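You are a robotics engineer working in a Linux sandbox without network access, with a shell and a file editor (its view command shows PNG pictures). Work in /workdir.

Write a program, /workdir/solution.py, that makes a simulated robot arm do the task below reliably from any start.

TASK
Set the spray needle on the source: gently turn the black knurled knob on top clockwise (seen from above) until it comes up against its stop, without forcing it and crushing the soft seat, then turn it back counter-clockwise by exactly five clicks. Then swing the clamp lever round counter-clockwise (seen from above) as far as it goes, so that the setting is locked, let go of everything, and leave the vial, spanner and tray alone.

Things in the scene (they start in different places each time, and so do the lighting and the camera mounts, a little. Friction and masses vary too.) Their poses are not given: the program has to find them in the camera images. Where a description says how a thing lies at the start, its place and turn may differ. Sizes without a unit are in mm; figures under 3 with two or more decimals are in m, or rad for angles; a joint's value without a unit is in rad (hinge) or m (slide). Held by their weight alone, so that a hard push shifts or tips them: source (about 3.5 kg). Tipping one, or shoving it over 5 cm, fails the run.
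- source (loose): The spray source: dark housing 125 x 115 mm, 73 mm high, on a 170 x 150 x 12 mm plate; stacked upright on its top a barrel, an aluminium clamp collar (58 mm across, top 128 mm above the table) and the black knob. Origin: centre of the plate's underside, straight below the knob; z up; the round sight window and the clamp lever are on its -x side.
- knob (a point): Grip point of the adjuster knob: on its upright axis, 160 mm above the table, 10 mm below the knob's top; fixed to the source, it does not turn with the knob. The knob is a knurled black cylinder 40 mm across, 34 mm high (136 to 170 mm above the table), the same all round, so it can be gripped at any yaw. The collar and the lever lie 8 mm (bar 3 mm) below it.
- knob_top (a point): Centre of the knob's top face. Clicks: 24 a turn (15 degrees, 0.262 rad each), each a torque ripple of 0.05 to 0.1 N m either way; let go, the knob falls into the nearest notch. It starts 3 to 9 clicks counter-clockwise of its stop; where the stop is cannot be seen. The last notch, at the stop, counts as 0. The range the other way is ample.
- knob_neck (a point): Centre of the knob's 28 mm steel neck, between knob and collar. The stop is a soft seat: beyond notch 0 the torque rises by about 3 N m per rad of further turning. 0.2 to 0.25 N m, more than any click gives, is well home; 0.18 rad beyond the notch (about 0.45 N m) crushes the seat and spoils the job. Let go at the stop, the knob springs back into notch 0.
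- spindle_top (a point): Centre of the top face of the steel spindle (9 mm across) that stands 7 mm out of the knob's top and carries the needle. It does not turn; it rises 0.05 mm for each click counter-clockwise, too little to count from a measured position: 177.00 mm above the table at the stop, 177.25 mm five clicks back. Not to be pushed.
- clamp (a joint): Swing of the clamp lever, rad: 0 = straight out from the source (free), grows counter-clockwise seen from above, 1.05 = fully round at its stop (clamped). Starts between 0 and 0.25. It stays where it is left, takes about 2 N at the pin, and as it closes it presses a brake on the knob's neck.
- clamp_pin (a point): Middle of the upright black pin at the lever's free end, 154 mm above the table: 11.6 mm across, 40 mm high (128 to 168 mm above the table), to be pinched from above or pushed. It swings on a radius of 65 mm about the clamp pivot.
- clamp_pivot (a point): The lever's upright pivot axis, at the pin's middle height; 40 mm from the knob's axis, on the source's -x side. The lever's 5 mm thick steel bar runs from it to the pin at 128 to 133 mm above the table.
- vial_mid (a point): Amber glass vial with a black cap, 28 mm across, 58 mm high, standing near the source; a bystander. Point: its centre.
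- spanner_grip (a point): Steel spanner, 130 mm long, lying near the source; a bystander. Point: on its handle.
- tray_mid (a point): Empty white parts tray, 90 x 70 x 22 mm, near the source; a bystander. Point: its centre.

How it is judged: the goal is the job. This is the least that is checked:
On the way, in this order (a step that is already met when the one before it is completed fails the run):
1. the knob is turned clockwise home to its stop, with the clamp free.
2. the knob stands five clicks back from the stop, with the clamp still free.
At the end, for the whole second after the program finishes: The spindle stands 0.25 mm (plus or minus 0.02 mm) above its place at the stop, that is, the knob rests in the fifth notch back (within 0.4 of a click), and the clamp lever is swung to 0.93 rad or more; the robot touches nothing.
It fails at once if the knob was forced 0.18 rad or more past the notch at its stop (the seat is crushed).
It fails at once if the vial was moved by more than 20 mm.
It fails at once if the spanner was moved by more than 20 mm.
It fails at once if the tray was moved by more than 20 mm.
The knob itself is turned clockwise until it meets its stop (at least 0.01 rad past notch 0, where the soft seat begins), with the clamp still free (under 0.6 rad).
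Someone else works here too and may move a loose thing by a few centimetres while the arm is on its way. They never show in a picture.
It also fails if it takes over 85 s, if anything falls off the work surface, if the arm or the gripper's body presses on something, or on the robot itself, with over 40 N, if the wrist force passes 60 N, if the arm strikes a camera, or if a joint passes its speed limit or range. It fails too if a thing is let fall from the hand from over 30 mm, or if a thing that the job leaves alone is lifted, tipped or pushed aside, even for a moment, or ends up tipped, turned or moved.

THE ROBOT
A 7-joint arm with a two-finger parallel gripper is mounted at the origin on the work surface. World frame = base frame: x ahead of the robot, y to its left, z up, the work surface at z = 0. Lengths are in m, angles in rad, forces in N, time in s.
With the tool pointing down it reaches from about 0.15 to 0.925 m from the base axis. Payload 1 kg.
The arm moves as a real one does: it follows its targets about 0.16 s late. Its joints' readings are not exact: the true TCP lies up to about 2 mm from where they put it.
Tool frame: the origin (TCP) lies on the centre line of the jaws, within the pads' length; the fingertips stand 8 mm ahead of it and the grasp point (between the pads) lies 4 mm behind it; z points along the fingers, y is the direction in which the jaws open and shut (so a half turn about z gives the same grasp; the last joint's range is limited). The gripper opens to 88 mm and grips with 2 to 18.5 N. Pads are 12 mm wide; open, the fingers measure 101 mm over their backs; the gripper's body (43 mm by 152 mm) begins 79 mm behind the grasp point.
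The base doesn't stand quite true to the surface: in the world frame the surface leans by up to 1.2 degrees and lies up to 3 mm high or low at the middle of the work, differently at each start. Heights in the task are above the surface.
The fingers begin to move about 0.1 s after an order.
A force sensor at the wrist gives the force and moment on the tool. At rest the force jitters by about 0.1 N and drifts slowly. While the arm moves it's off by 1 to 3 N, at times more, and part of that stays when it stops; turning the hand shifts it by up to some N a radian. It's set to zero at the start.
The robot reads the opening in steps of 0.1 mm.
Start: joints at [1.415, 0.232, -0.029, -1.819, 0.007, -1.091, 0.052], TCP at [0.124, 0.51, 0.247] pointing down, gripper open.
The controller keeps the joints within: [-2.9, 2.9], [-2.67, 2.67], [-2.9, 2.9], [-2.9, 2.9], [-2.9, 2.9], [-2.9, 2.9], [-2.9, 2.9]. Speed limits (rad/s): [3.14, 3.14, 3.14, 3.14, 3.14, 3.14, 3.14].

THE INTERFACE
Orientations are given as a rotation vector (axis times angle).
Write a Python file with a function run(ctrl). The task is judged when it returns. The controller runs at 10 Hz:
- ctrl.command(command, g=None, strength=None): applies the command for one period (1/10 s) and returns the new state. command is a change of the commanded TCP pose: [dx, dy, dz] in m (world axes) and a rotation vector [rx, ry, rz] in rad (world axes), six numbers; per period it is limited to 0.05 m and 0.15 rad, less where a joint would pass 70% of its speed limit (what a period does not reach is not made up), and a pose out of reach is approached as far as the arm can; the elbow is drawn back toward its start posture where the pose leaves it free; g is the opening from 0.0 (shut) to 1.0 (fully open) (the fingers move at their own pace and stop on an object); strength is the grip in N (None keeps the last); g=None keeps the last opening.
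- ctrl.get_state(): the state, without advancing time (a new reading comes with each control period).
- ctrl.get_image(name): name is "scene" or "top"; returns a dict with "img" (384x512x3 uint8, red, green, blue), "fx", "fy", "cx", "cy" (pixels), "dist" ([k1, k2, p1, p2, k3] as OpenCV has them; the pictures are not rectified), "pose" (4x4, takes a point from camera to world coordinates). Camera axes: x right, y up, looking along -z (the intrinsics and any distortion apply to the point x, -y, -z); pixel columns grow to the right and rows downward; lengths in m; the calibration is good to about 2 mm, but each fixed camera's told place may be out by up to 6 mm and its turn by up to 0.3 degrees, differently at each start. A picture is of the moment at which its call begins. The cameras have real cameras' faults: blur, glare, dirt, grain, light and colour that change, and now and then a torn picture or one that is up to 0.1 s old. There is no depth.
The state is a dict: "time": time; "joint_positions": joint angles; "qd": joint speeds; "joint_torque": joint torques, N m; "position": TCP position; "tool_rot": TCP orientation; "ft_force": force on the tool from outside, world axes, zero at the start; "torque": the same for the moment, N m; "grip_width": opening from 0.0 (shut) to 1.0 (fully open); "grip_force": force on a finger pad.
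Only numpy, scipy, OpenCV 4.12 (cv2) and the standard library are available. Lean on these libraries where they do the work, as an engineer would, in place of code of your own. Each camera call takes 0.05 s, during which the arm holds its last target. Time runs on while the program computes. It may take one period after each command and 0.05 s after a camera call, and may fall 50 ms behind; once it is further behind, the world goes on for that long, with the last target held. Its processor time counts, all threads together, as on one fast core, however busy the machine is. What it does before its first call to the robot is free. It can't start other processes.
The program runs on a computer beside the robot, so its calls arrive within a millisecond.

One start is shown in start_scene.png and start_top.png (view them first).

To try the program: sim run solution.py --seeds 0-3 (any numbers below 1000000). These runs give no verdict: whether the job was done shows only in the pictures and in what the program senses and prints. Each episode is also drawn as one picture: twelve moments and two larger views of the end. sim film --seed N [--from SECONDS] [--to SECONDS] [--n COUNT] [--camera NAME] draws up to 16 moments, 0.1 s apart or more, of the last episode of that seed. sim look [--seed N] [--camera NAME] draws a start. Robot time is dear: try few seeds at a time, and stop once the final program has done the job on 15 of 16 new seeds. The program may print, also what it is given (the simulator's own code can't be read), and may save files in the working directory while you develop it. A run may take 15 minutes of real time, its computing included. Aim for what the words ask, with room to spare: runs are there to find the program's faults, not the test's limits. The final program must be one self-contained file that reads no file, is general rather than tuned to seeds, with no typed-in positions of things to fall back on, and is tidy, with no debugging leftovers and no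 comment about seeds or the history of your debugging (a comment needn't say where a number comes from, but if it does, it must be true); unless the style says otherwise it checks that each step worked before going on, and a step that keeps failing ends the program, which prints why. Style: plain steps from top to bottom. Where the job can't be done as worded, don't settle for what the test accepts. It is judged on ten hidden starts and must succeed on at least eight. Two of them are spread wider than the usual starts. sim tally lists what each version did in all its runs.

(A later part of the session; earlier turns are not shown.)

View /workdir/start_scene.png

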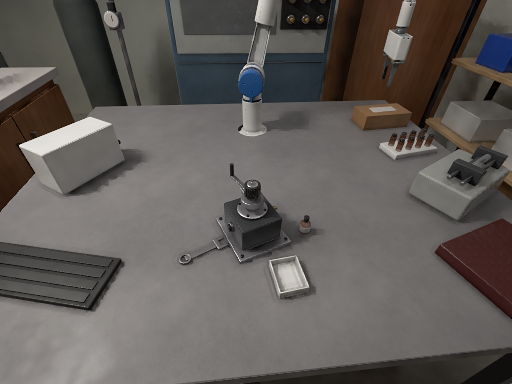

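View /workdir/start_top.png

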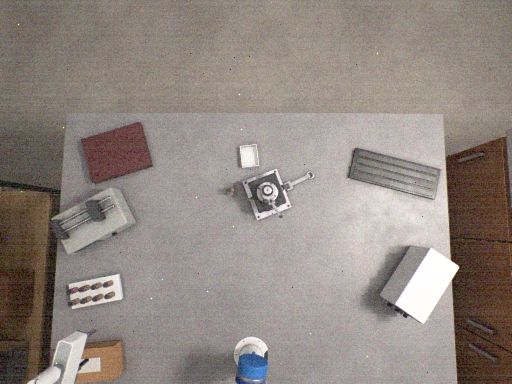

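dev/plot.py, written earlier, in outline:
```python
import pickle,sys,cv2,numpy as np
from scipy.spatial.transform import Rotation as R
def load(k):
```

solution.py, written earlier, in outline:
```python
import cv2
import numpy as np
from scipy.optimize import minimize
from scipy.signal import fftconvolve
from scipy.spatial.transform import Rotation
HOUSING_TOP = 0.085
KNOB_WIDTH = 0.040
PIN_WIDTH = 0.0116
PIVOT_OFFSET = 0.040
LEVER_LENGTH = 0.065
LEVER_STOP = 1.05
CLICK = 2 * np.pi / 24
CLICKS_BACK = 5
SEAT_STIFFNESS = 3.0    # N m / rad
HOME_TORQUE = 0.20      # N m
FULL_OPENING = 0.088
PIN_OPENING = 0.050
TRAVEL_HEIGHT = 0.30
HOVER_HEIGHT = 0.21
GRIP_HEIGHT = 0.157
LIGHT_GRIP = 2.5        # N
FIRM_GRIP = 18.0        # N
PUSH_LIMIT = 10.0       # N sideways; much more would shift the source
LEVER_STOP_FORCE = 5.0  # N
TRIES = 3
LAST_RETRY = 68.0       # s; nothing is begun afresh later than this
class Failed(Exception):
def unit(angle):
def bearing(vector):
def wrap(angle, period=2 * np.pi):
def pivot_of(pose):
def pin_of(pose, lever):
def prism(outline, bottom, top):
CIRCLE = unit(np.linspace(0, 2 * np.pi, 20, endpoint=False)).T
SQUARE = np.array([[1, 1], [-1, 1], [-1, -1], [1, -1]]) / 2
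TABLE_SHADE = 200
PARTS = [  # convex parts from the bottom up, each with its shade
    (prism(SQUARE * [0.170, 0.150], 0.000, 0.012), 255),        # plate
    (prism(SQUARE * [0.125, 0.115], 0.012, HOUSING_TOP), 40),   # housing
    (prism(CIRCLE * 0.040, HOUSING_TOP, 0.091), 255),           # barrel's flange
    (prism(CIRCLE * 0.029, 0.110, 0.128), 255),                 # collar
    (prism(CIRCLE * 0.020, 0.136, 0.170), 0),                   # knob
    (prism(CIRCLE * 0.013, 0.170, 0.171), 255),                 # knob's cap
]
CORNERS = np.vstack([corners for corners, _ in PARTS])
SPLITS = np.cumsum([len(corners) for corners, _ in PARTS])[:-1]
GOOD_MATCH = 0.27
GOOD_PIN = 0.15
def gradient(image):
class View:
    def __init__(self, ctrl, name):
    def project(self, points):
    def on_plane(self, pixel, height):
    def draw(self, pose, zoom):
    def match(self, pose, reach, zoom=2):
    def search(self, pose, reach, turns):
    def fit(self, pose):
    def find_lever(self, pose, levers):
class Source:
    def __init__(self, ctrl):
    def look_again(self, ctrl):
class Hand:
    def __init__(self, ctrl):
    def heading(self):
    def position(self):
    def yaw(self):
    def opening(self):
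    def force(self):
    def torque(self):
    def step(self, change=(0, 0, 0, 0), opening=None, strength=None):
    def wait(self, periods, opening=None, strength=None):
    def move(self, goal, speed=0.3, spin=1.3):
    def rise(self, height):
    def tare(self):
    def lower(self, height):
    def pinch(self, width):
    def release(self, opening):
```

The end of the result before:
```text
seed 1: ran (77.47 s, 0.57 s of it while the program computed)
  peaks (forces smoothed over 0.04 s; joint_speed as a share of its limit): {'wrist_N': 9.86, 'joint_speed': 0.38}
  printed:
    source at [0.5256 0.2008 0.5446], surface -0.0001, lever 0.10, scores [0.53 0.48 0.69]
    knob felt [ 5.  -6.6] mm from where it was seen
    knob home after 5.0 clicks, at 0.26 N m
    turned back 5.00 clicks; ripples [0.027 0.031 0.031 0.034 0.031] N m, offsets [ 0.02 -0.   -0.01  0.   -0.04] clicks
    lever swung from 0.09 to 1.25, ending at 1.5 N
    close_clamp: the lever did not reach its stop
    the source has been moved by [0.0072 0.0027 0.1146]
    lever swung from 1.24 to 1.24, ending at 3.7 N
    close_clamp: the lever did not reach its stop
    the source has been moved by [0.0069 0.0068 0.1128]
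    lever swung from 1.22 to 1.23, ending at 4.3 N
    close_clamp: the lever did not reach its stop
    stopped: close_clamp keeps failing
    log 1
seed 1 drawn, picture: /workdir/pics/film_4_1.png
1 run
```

```bash
cd /workdir; python3 dev/plot.py 1 8 58; python3 - <<'E'
import sys; sys.path.insert(0,'dev')
from plot import *
np.set_printoptions(precision=3,suppress=True,linewidth=200)
D,im=load(1)
for i in np.where((D['time']>40)&(D['time']<53))[0]: print(f"{D['time'][i]:.1f}",D['position'][i]*1e3,(D['cmd'][i,:2]+D['position'][0,:2])*1e3,f"{D['yaw'][i]:.2f}",D['ft_force'][i].round(1),D['torque'][i].round(2),round(D['grip_width'][i]*88,1))
E
```

View /workdir/dev/o.png

```text
40.1 [444.536 134.822 158.481] [444.449 134.365] 0.64 [-0.4 -0.4 -0.2] [-0.    0.01 -0.  ] 50.0
40.2 [444.535 134.891 157.579] [444.449 134.365] 0.64 [-0.7  0.1  0.2] [-0. -0. -0.] 50.0
40.3 [444.626 134.959 157.395] [444.449 134.365] 0.64 [-0.3 -0.1  0.1] [-0.   -0.01 -0.01] 50.0
40.4 [444.65  134.931 157.266] [444.449 134.365] 0.64 [-0.7 -0.3  0.1] [ 0.01 -0.01  0.01] 50.0
40.5 [444.631 134.9   157.145] [444.449 134.365] 0.64 [-0.6  0.   0.2] [ 0.  0. -0.] 50.0
40.6 [444.612 134.873 157.032] [444.449 134.365] 0.64 [-0.7  0.   0.3] [ 0.  0. -0.] 50.0
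40.7 [444.595 134.853 156.929] [444.449 134.365] 0.64 [-0.6 -0.1  0.2] [ 0.01 -0.   -0.  ] 50.0
40.8 [444.58  134.837 156.831] [444.449 134.365] 0.64 [-0.3  0.3  0.3] [-0.01 -0.01  0.01] 44.9
40.9 [444.564 134.827 156.738] [444.449 134.365] 0.64 [-0.5 -0.2  0.2] [-0.01  0.02 -0.  ] 39.1
41.0 [444.57  134.827 156.849] [444.449 134.365] 0.64 [-0.5  0.   0.4] [ 0.02 -0.01 -0.01] 33.1
41.1 [444.608 134.837 157.058] [444.449 134.365] 0.64 [-0.4  0.1  0.3] [ 0.01 -0.01  0.  ] 27.1
41.2 [444.623 134.845 157.188] [444.449 134.365] 0.64 [-0.3 -0.1  0.4] [-0.   -0.01 -0.  ] 21.1
41.3 [444.626 134.849 157.255] [444.449 134.365] 0.64 [-0.5  0.   0.4] [0.01 0.   0.01] 15.1
41.4 [444.578 134.913 157.268] [444.449 134.365] 0.64 [-0.5 -0.2  0.6] [0.03 0.02 0.01] 11.5
41.5 [444.581 134.912 157.271] [444.449 134.365] 0.64 [-0.9  0.   0.6] [ 0.04  0.04 -0.01] 11.5
41.6 [444.579 134.91  157.271] [444.449 134.365] 0.64 [-0.6  0.2  0.5] [0.05 0.04 0.01] 11.5
41.7 [444.578 134.912 157.273] [444.343 134.506] 0.64 [-0.7  0.3  0.2] [ 0.04  0.03 -0.  ] 11.5
41.8 [444.573 134.915 157.278] [444.236 134.648] 0.64 [-0.5 -0.3 -0. ] [ 0.02  0.01 -0.  ] 11.5
41.9 [444.571 134.921 157.283] [444.236 134.648] 0.64 [-0.2 -0.4 -0. ] [-0.02 -0.01 -0.01] 11.5
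42.0 [444.572 134.922 157.283] [444.236 134.648] 0.64 [-0.3 -0.3  0. ] [-0.02 -0.02  0.01] 11.5
42.1 [444.57  134.922 157.283] [444.236 134.648] 0.64 [-0.1 -0.3 -0.4] [-0.03 -0.05  0.  ] 11.4
42.2 [444.575 134.914 157.276] [445.423 133.1  ] 0.65 [-0.6  0.   0.2] [ 0.06  0.01 -0.02] 11.4
42.3 [444.809 134.641 157.218] [446.655 131.589] 0.67 [-1.5  0.5  2.2] [ 0.16  0.23 -0.04] 11.4
42.4 [445.726 133.447 157.213] [447.932 130.116] 0.69 [-0.8  1.2  1.4] [ 0.28  0.07 -0.05] 11.4
42.5 [446.829 132.103 157.266] [449.253 128.681] 0.72 [ 0.1  1.4 -1.2] [ 0.36 -0.03 -0.03] 11.4
42.6 [447.821 130.887 157.289] [450.616 127.287] 0.75 [-0.2  3.  -1.7] [ 0.41 -0.04 -0.04] 11.4
42.7 [449.058 129.528 157.271] [452.02  125.934] 0.78 [-0.5  2.5 -1.7] [ 0.41 -0.03 -0.04] 11.4
42.8 [450.391 128.139 157.249] [453.465 124.624] 0.81 [-0.1  1.7 -2.4] [ 0.42 -0.01 -0.05] 11.4
42.9 [451.765 126.795 157.228] [454.948 123.358] 0.84 [-0.3  1.3 -3. ] [ 0.39  0.   -0.04] 11.4
43.0 [453.176 125.494 157.207] [456.468 122.137] 0.87 [ 0.   1.2 -2.7] [ 0.4  -0.   -0.04] 11.4
43.1 [454.626 124.231 157.184] [458.024 120.962] 0.90 [-0.5  0.8 -2. ] [ 0.41  0.   -0.05] 11.4
43.2 [456.055 123.03  157.156] [459.615 119.834] 0.93 [-1.1  2.2 -1.7] [ 0.4   0.05 -0.04] 11.4
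43.3 [457.571 121.861 157.134] [461.239 118.755] 0.96 [-0.4  1.8 -1.9] [ 0.39  0.06 -0.03] 11.4
43.4 [459.128 120.732 157.108] [462.894 117.724] 0.99 [-0.4  1.5 -0.9] [ 0.39  0.07 -0.04] 11.4
43.5 [460.718 119.649 157.083] [464.58  116.744] 1.02 [-0.9  2.1 -2.1] [ 0.38  0.09 -0.05] 11.4
43.6 [462.34  118.616 157.059] [466.294 115.815] 1.05 [-1.2  1.7 -1.8] [ 0.39  0.1  -0.05] 11.4
43.7 [463.989 117.628 157.031] [468.035 114.938] 1.08 [-0.3  1.1 -1.7] [ 0.37  0.1  -0.05] 11.4
43.8 [465.67  116.692 157.005] [469.802 114.113] 1.11 [-0.8  1.7 -1.3] [ 0.37  0.11 -0.04] 11.4
43.9 [467.371 115.806 156.98 ] [471.593 113.342] 1.14 [-0.7  1.6 -1.8] [ 0.37  0.12 -0.06] 11.4
44.0 [469.019 115.027 156.956] [473.406 112.624] 1.17 [-0.5  2.  -1.4] [ 0.36  0.13 -0.04] 11.4
44.1 [470.776 114.242 156.929] [475.24  111.962] 1.20 [-0.9  1.4 -1.6] [ 0.36  0.15 -0.05] 11.4
44.2 [472.55  113.509 156.901] [477.093 111.355] 1.23 [-0.6  1.7 -1.6] [ 0.35  0.15 -0.07] 11.4
44.3 [474.325 112.854 156.873] [478.964 110.803] 1.26 [-2.1  1.5 -1.9] [ 0.34  0.17 -0.05] 11.4
44.4 [476.125 112.232 156.845] [480.85  110.308] 1.29 [-0.9  1.6 -1.9] [ 0.33  0.17 -0.05] 11.4
44.5 [477.954 111.659 156.815] [482.75 109.87] 1.32 [-0.7  2.  -1.8] [ 0.33  0.18 -0.06] 11.4
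44.6 [479.799 111.142 156.787] [484.662 109.489] 1.35 [-0.1  1.3 -1.8] [ 0.3   0.2  -0.04] 11.4
44.7 [481.632 110.701 156.756] [486.585 109.165] 1.38 [-1.3  1.3 -2.2] [ 0.29  0.22 -0.04] 11.4
44.8 [483.489 110.295 156.727] [488.517 108.9  ] 1.41 [-0.8  1.5 -2.4] [ 0.27  0.22 -0.05] 11.4
44.9 [485.368 109.94  156.696] [490.456 108.692] 1.44 [-0.3  0.6 -2.2] [ 0.27  0.23 -0.06] 11.4
45.0 [487.257 109.643 156.665] [492.4   108.543] 1.47 [-0.8  0.7 -2.9] [ 0.26  0.23 -0.07] 11.4
45.1 [489.207 109.397 156.649] [493.049 108.506] 1.50 [-1.4  1.2 -2.2] [ 0.26  0.26 -0.05] 11.4
45.2 [490.861 109.227 156.634] [493.698 108.475] 1.52 [-1.3  1.7 -2.5] [ 0.28  0.32 -0.03] 11.4
45.3 [492.022 109.143 156.626] [494.348 108.452] 1.53 [-1.7  1.3 -2.9] [ 0.19  0.38 -0.02] 11.4
45.4 [492.941 109.101 156.623] [494.997 108.434] 1.54 [-1.5  0.5 -2.8] [ 0.07  0.39 -0.03] 11.4
45.5 [493.768 109.082 156.627] [495.647 108.423] 1.55 [-1.9 -0.1 -3.1] [-0.05  0.43 -0.02] 11.4
45.6 [494.599 109.04  156.631] [496.297 108.419] 1.56 [-1.8 -0.3 -4.5] [0.   0.43 0.01] 11.4
45.7 [495.377 109.018 156.637] [496.947 108.421] 1.57 [-2.3 -0.  -5.1] [ 0.06  0.45 -0.  ] 11.4
45.8 [496.104 109.005 156.649] [497.597 108.43 ] 1.58 [-2.4  0.2 -5.4] [ 0.09  0.45 -0.  ] 11.4
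45.9 [496.806 109.002 156.661] [498.247 108.445] 1.59 [-2.2  0.3 -6. ] [0.11 0.46 0.01] 11.4
46.0 [497.496 109.005 156.675] [498.897 108.467] 1.60 [-2.   0.9 -6.5] [0.13 0.46 0.01] 11.4
46.1 [498.237 108.822 156.694] [499.546 108.495] 1.61 [-2.1  0.5 -7.4] [0.05 0.43 0.01] 11.4
46.2 [498.906 108.65  156.707] [500.195 108.529] 1.62 [-2.4 -0.  -7.9] [-0.01  0.41 -0.03] 11.4
46.3 [499.567 108.535 156.731] [500.844 108.57 ] 1.63 [-1.9 -0.4 -8.5] [-0.05  0.4  -0.02] 11.4
46.4 [500.21  108.465 156.778] [501.492 108.618] 1.64 [-1.7 -0.7 -9.2] [-0.15  0.41 -0.01] 11.4
46.5 [500.929 108.413 156.83 ] [502.14  108.672] 1.65 [-1.9 -0.3 -7.9] [-0.2   0.39 -0.02] 11.4
46.6 [501.648 108.413 156.906] [502.787 108.733] 1.66 [-2.  -1.4 -9.4] [-0.26  0.41 -0.02] 11.4
46.7 [502.387 108.452 156.995] [503.433 108.8  ] 1.67 [-2.1 -1.3 -9.8] [-0.29  0.4  -0.01] 11.4
46.8 [503.131 108.538 157.085] [504.079 108.873] 1.68 [-1.8 -2.2 -9.3] [-0.34  0.39 -0.02] 11.4
46.9 [503.873 108.656 157.173] [504.724 108.953] 1.69 [-1.5 -1.7 -9.2] [-0.36  0.4  -0.02] 11.4
47.0 [504.593 108.804 157.255] [505.369 109.04 ] 1.70 [-2.4 -2.1 -8.8] [-0.41  0.41 -0.02] 11.4
47.1 [505.299 108.961 157.298] [506.012 109.132] 1.71 [-1.9 -1.9 -9.2] [-0.41  0.38 -0.03] 11.4
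47.2 [505.983 109.12  157.339] [506.654 109.232] 1.72 [-1.5 -2.  -9.4] [-0.41  0.37 -0.02] 11.4
47.3 [506.654 109.28  157.381] [507.296 109.337] 1.73 [-1.9 -2.2 -9. ] [-0.41  0.37 -0.02] 11.4
47.4 [507.318 109.425 157.411] [507.936 109.449] 1.74 [-1.6 -2.2 -8.6] [-0.41  0.39 -0.01] 11.4
47.5 [507.97  109.567 157.439] [508.575 109.568] 1.75 [-2.  -2.1 -8.2] [-0.4   0.41 -0.01] 11.4
47.6 [508.632 109.691 157.44 ] [509.213 109.693] 1.76 [-1.4 -2.3 -8.5] [-0.4   0.39 -0.02] 11.4
47.7 [509.291 109.818 157.466] [509.85  109.824] 1.77 [-1.7 -2.1 -7.9] [-0.35  0.39 -0.02] 11.4
47.8 [509.929 109.923 157.488] [510.485 109.962] 1.78 [-1.7 -1.3 -7.8] [-0.36  0.4  -0.03] 11.4
47.9 [510.573 110.02  157.482] [511.119 110.106] 1.79 [-1.7 -1.6 -7.6] [-0.36  0.39 -0.04] 11.4
48.0 [511.167 110.121 157.498] [510.844 110.06 ] 1.80 [-1.5 -1.9 -7.9] [-0.38  0.38 -0.02] 11.4
48.1 [511.325 110.164 157.489] [510.57  110.014] 1.80 [-1.5 -2.2 -7.3] [-0.39  0.4  -0.04] 11.4
48.2 [511.31  110.194 157.498] [510.57  110.014] 1.80 [-1.3 -2.5 -7.1] [-0.49  0.3  -0.04] 11.4
48.3 [514.706 112.61  159.799] [510.57  110.014] 1.81 [1.  0.  0.4] [ 0.02 -0.04 -0.01] 22.9
48.4 [514.876 112.855 160.149] [510.57  110.014] 1.81 [0.6 0.8 0.3] [ 0.02 -0.02 -0.02] 40.7
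48.5 [514.153 112.212 159.792] [510.57  110.014] 1.81 [0.3 0.4 0.7] [ 0.02 -0.01  0.01] 48.9
48.6 [512.806 111.554 159.073] [510.57  110.014] 1.81 [ 0.4 -0.3  0.3] [-0.01  0.01 -0.01] 49.9
48.7 [511.931 111.138 158.7  ] [510.57  110.014] 1.81 [-0.2  0.1 -0. ] [-0.  0. -0.] 50.0
48.8 [511.13  110.8   158.704] [510.57  110.014] 1.80 [0.8 0.7 0.3] [ 0.   -0.01 -0.02] 50.0
48.9 [509.658 110.323 159.675] [510.57  110.014] 1.80 [0.4 0.5 0.6] [-0.  0. -0.] 50.0
49.0 [509.703 110.261 164.593] [510.57  110.014] 1.80 [-0.1  0.3 -0.2] [ 0.01 -0.01 -0.  ] 50.0
49.1 [510.26  110.389 172.231] [510.57  110.014] 1.80 [ 0.7 -0.8  0.8] [ 0.01  0.01 -0.01] 50.0
49.2 [510.562 110.459 181.525] [510.57  110.014] 1.80 [ 0.6 -0.2  0. ] [ 0.01 -0.01 -0.01] 50.0
49.3 [510.723 110.495 192.209] [510.57  110.014] 1.80 [0.5 0.1 0.4] [0.   0.01 0.01] 50.0
49.4 [510.835 110.526 204.03 ] [510.57  110.014] 1.80 [ 0.2  0.2 -0.3] [-0.  0. -0.] 50.0
49.5 [510.911 110.543 216.631] [510.57  110.014] 1.80 [-0.3  0.1 -0.5] [-0.01  0.01 -0.  ] 50.0
49.6 [510.957 110.555 229.614] [510.57  110.014] 1.80 [0.1 0.8 0.7] [ 0.01  0.01 -0.01] 50.0
49.7 [510.985 110.56  242.55 ] [510.57  110.014] 1.80 [-0.6 -1.3 -1.6] [-0.01  0.   -0.01] 50.0
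49.8 [510.992 110.562 255.007] [510.57  110.014] 1.80 [ 0.  -0.8  0.2] [ 0.01 -0.01  0.01] 50.0
49.9 [510.986 110.564 266.571] [510.57  110.014] 1.80 [0.4 0.5 0.9] [ 0.02  0.01 -0.01] 50.0
50.0 [510.967 110.558 276.843] [510.57  110.014] 1.80 [-0.2  0.6  1.2] [0. 0. 0.] 50.0
50.1 [510.943 110.547 285.482] [510.57  110.014] 1.80 [0.7 0.9 0.1] [ 0.01 -0.   -0.01] 50.0
50.2 [510.912 110.539 292.187] [510.57  110.014] 1.80 [0.7 0.4 0.3] [-0.   -0.   -0.01] 50.0
50.3 [510.882 110.533 296.738] [510.57  110.014] 1.80 [0.6 0.3 0.1] [ 0.01 -0.    0.  ] 50.0
50.4 [510.814 110.517 299.062] [510.57  110.014] 1.80 [0.1 0.3 0.6] [ 0.02  0.01 -0.02] 50.0
50.5 [510.71  110.486 299.803] [510.57  110.014] 1.80 [0.3 0.3 0.6] [ 0.01 -0.02  0.  ] 50.0
50.6 [510.657 110.475 299.991] [510.57  110.014] 1.80 [0.2 0.3 0.7] [-0.01 -0.   -0.02] 50.0
50.7 [510.674 110.478 300.108] [510.57  110.014] 1.80 [0.3 0.2 0.5] [ 0.01 -0.   -0.  ] 50.0
50.8 [510.703 110.487 300.202] [510.57  110.014] 1.80 [0.2 0.2 0.4] [ 0.01 -0.   -0.01] 50.0
50.9 [510.724 110.492 300.274] [510.57  110.014] 1.80 [0.5 0.3 0.6] [ 0.02  0.   -0.01] 50.0
51.0 [510.734 110.496 300.33 ] [510.57  110.014] 1.80 [0.4 0.3 0.6] [ 0.   -0.01  0.  ] 50.0
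51.1 [510.736 110.497 300.38 ] [510.57  110.014] 1.80 [0.3 0.5 0.5] [ 0.01 -0.02 -0.  ] 50.0
51.2 [510.729 110.498 300.421] [510.57  110.014] 1.80 [0.5 0.5 0.5] [ 0.01 -0.01 -0.01] 50.0
51.3 [510.67  110.483 300.436] [510.57  110.014] 1.80 [ 0.   0.7 -0. ] [-0.  0. -0.] 50.0
51.4 [510.581 110.455 300.454] [510.57  110.014] 1.79 [0.6 0.2 0.3] [ 0.   -0.   -0.01] 50.0
51.5 [510.845 110.518 300.47 ] [510.57  110.014] 1.77 [0.1 0.6 0.4] [-0.01  0.01 -0.  ] 50.0
51.6 [511.223 110.623 299.902] [510.571 110.013] 1.74 [ 0.3 -0.1  0.1] [-0. -0. -0.] 50.0
51.7 [511.585 110.735 299.029] [510.571 110.013] 1.70 [-0.   0.2 -0.1] [ 0.01 -0.   -0.  ] 50.0
51.8 [511.603 110.745 297.673] [510.571 110.012] 1.65 [0.3 1.  0.1] [ 0.01 -0.01 -0.02] 50.0
51.9 [511.6   110.746 296.054] [510.571 110.011] 1.60 [ 0.6 -0.7  1. ] [ 0.01 -0.01  0.  ] 50.0
52.0 [511.608 110.752 294.205] [510.571 110.011] 1.53 [-1.   0.6  0.7] [ 0.01  0.01 -0.01] 50.0
52.1 [511.615 110.758 292.127] [510.571 110.01 ] 1.46 [-0.8 -0.8 -0.6] [ 0. -0.  0.] 50.0
52.2 [511.624 110.763 289.83 ] [510.572 110.009] 1.38 [-0.2 -0.5  0.6] [ 0.01 -0.01 -0.  ] 50.0
52.3 [511.632 110.77  287.33 ] [510.572 110.008] 1.29 [-0.4  0.3  0.1] [ 0.01 -0.03  0.  ] 50.0
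52.4 [511.641 110.776 284.641] [510.572 110.007] 1.20 [1.  1.1 0.8] [ 0.01  0.   -0.  ] 50.0
52.5 [511.65  110.783 281.784] [510.572 110.006] 1.10 [-0.8  0.4  0.3] [-0.   -0.01  0.  ] 50.0
52.6 [511.659 110.789 278.769] [510.572 110.005] 0.99 [-0.3 -0.7  1.1] [ 0.01 -0.01  0.01] 50.0
52.7 [511.67  110.795 275.622] [510.573 110.003] 0.88 [-0.1 -1.5  0.7] [-0.  0. -0.] 50.0
52.8 [511.679 110.803 272.355] [510.573 110.002] 0.77 [-0.4  0.6  0. ] [ 0.01  0.01 -0.02] 50.0
52.9 [511.689 110.812 268.995] [510.573 110.001] 0.65 [-0.6  1.   0.8] [0.02 0.   0.01] 50.0
53.0 [511.7   110.82  265.562] [510.574 110.   ] 0.53 [0.4 0.2 1. ] [ 0.   -0.01 -0.  ] 50.0
```

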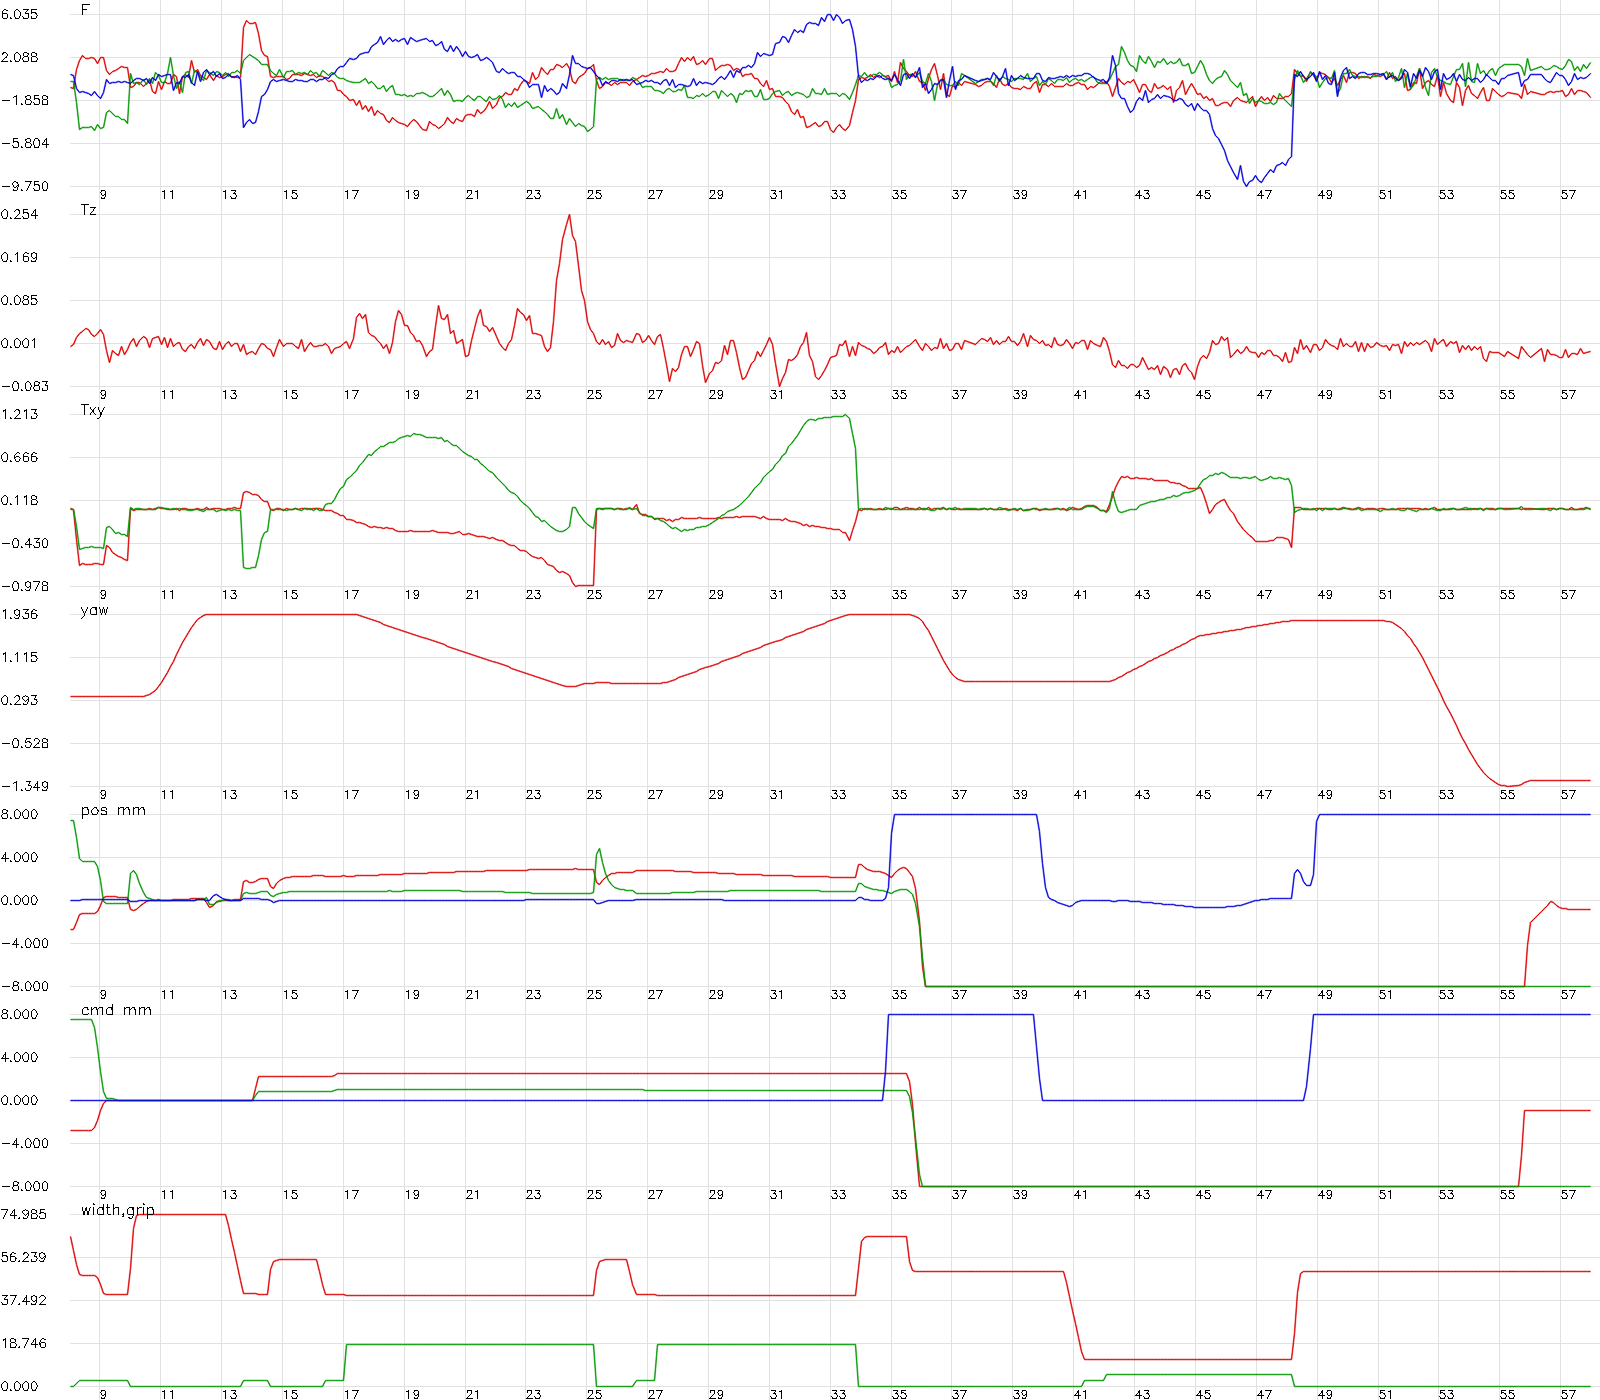

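```bash
cd /workdir; cat > dev/ev.py <<'E'
import sys,pickle; sys.path.insert(0,'.'); sys.path.insert(0,'dev')
from solution import *
np.set_printoptions(precision=4,suppress=True,linewidth=200)
class Fake:
    def __init__(s,ims): s.ims=list(ims)
    def get_image(s,n): return s.ims.pop(0)[2]
def overlay(v,ims,p,lever,S=400):
    c=v.project(np.array([*p[:2],.085])); m=110 if v.place[2]<1 else 84; co=(c-m/2-[0,8 if v.place[2]<1 else 0]).astype(int); Z=S/m
    im=cv2.undistort(np.median([i[2]['img'] for i in ims],0).astype(np.uint8),v.matrix,ims[0][2]['dist'])
    im=cv2.resize(im[co[1]:co[1]+m,co[0]:co[0]+m,::-1],(S,S),interpolation=cv2.INTER_CUBIC)
    im=np.clip(im*(130/np.median(im)),0,255).astype(np.uint8)
    P=[Rotation.from_euler('z',p[2]).apply(x)+[*p[:2],0] for x,_ in (PARTS[0],PARTS[4])]+[prism(CIRCLE*.0058+pin_of(p,lever),.128,.168)]
    for pts in P: cv2.polylines(im,[cv2.convexHull(((v.project(pts)-co+.5)*Z-.5).astype(np.int32))],True,(0,0,255),1)
    return im
out=[]
for k in sys.argv[1:]:
    rows,imgs=pickle.load(open(f'dev/r{k}.pkl','rb')); print('== log',k)
    s=Source(Fake(imgs[:10])); G=[imgs[i:i+5] for i in range(0,len(imgs),5)]; r=[]; last=s.pose
    for j,g in enumerate(G):
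        v=View(Fake(g),''); sc,p=v.fit(v.search(last,30,np.radians(range(-30,31,6)))[1])
        l,c=v.find_lever(p,np.arange(-.15,1.3,.01)); print(f'{g[0][0]:5.1f} {g[0][1]:5s} {sc:.2f}',p,f'lever {l:.2f} {c:.2f}' if g[0][1]=='scene' else '')
        if j in(0,1,len(G)-2,len(G)-1): r.append(overlay(v,g,p,s.lever if j<2 else 1.05))
    out.append(np.hstack(r))
cv2.imwrite('dev/o.png',np.vstack(out))
E
python3 dev/ev.py 1; python3 - <<'E'
import sys; sys.path.insert(0,'dev')
from plot import *
D,_=load(1); m=D['time']>58; c=D['cmd'][m]; p=D['position'][m]
plot(D['time'][m],[('F',D['ft_force'][m]),('T',D['torque'][m])],out='dev/o2.png')
E
```

View /workdir/dev/o.png

```text
== log 1
source at [0.5256 0.2008 0.5446], surface -0.0001, lever 0.10, scores [0.53 0.48 0.69]
  0.0 top   0.53 [0.5266 0.2033 0.5408] 
  0.2 scene 0.48 [0.5262 0.1976 0.5674] lever 0.08 0.70
  4.4 scene 0.48 [0.5263 0.1976 0.5605] lever 0.09 0.50
 37.4 scene 0.49 [0.5261 0.1977 0.5603] lever 0.09 0.74
 55.3 scene 0.48 [0.5333 0.2002 0.6679] lever 1.04 0.50
 56.0 scene 0.48 [0.5327 0.2005 0.6761] lever 1.03 0.49
 65.2 scene 0.50 [0.5398 0.2074 0.7728] lever 1.01 0.48
 65.9 scene 0.50 [0.5391 0.2073 0.7651] lever 1.03 0.47
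 75.7 top   0.56 [0.5453 0.2209 0.8319] 
 75.9 scene 0.54 [0.546  0.2151 0.8654] lever 1.01 0.51
```

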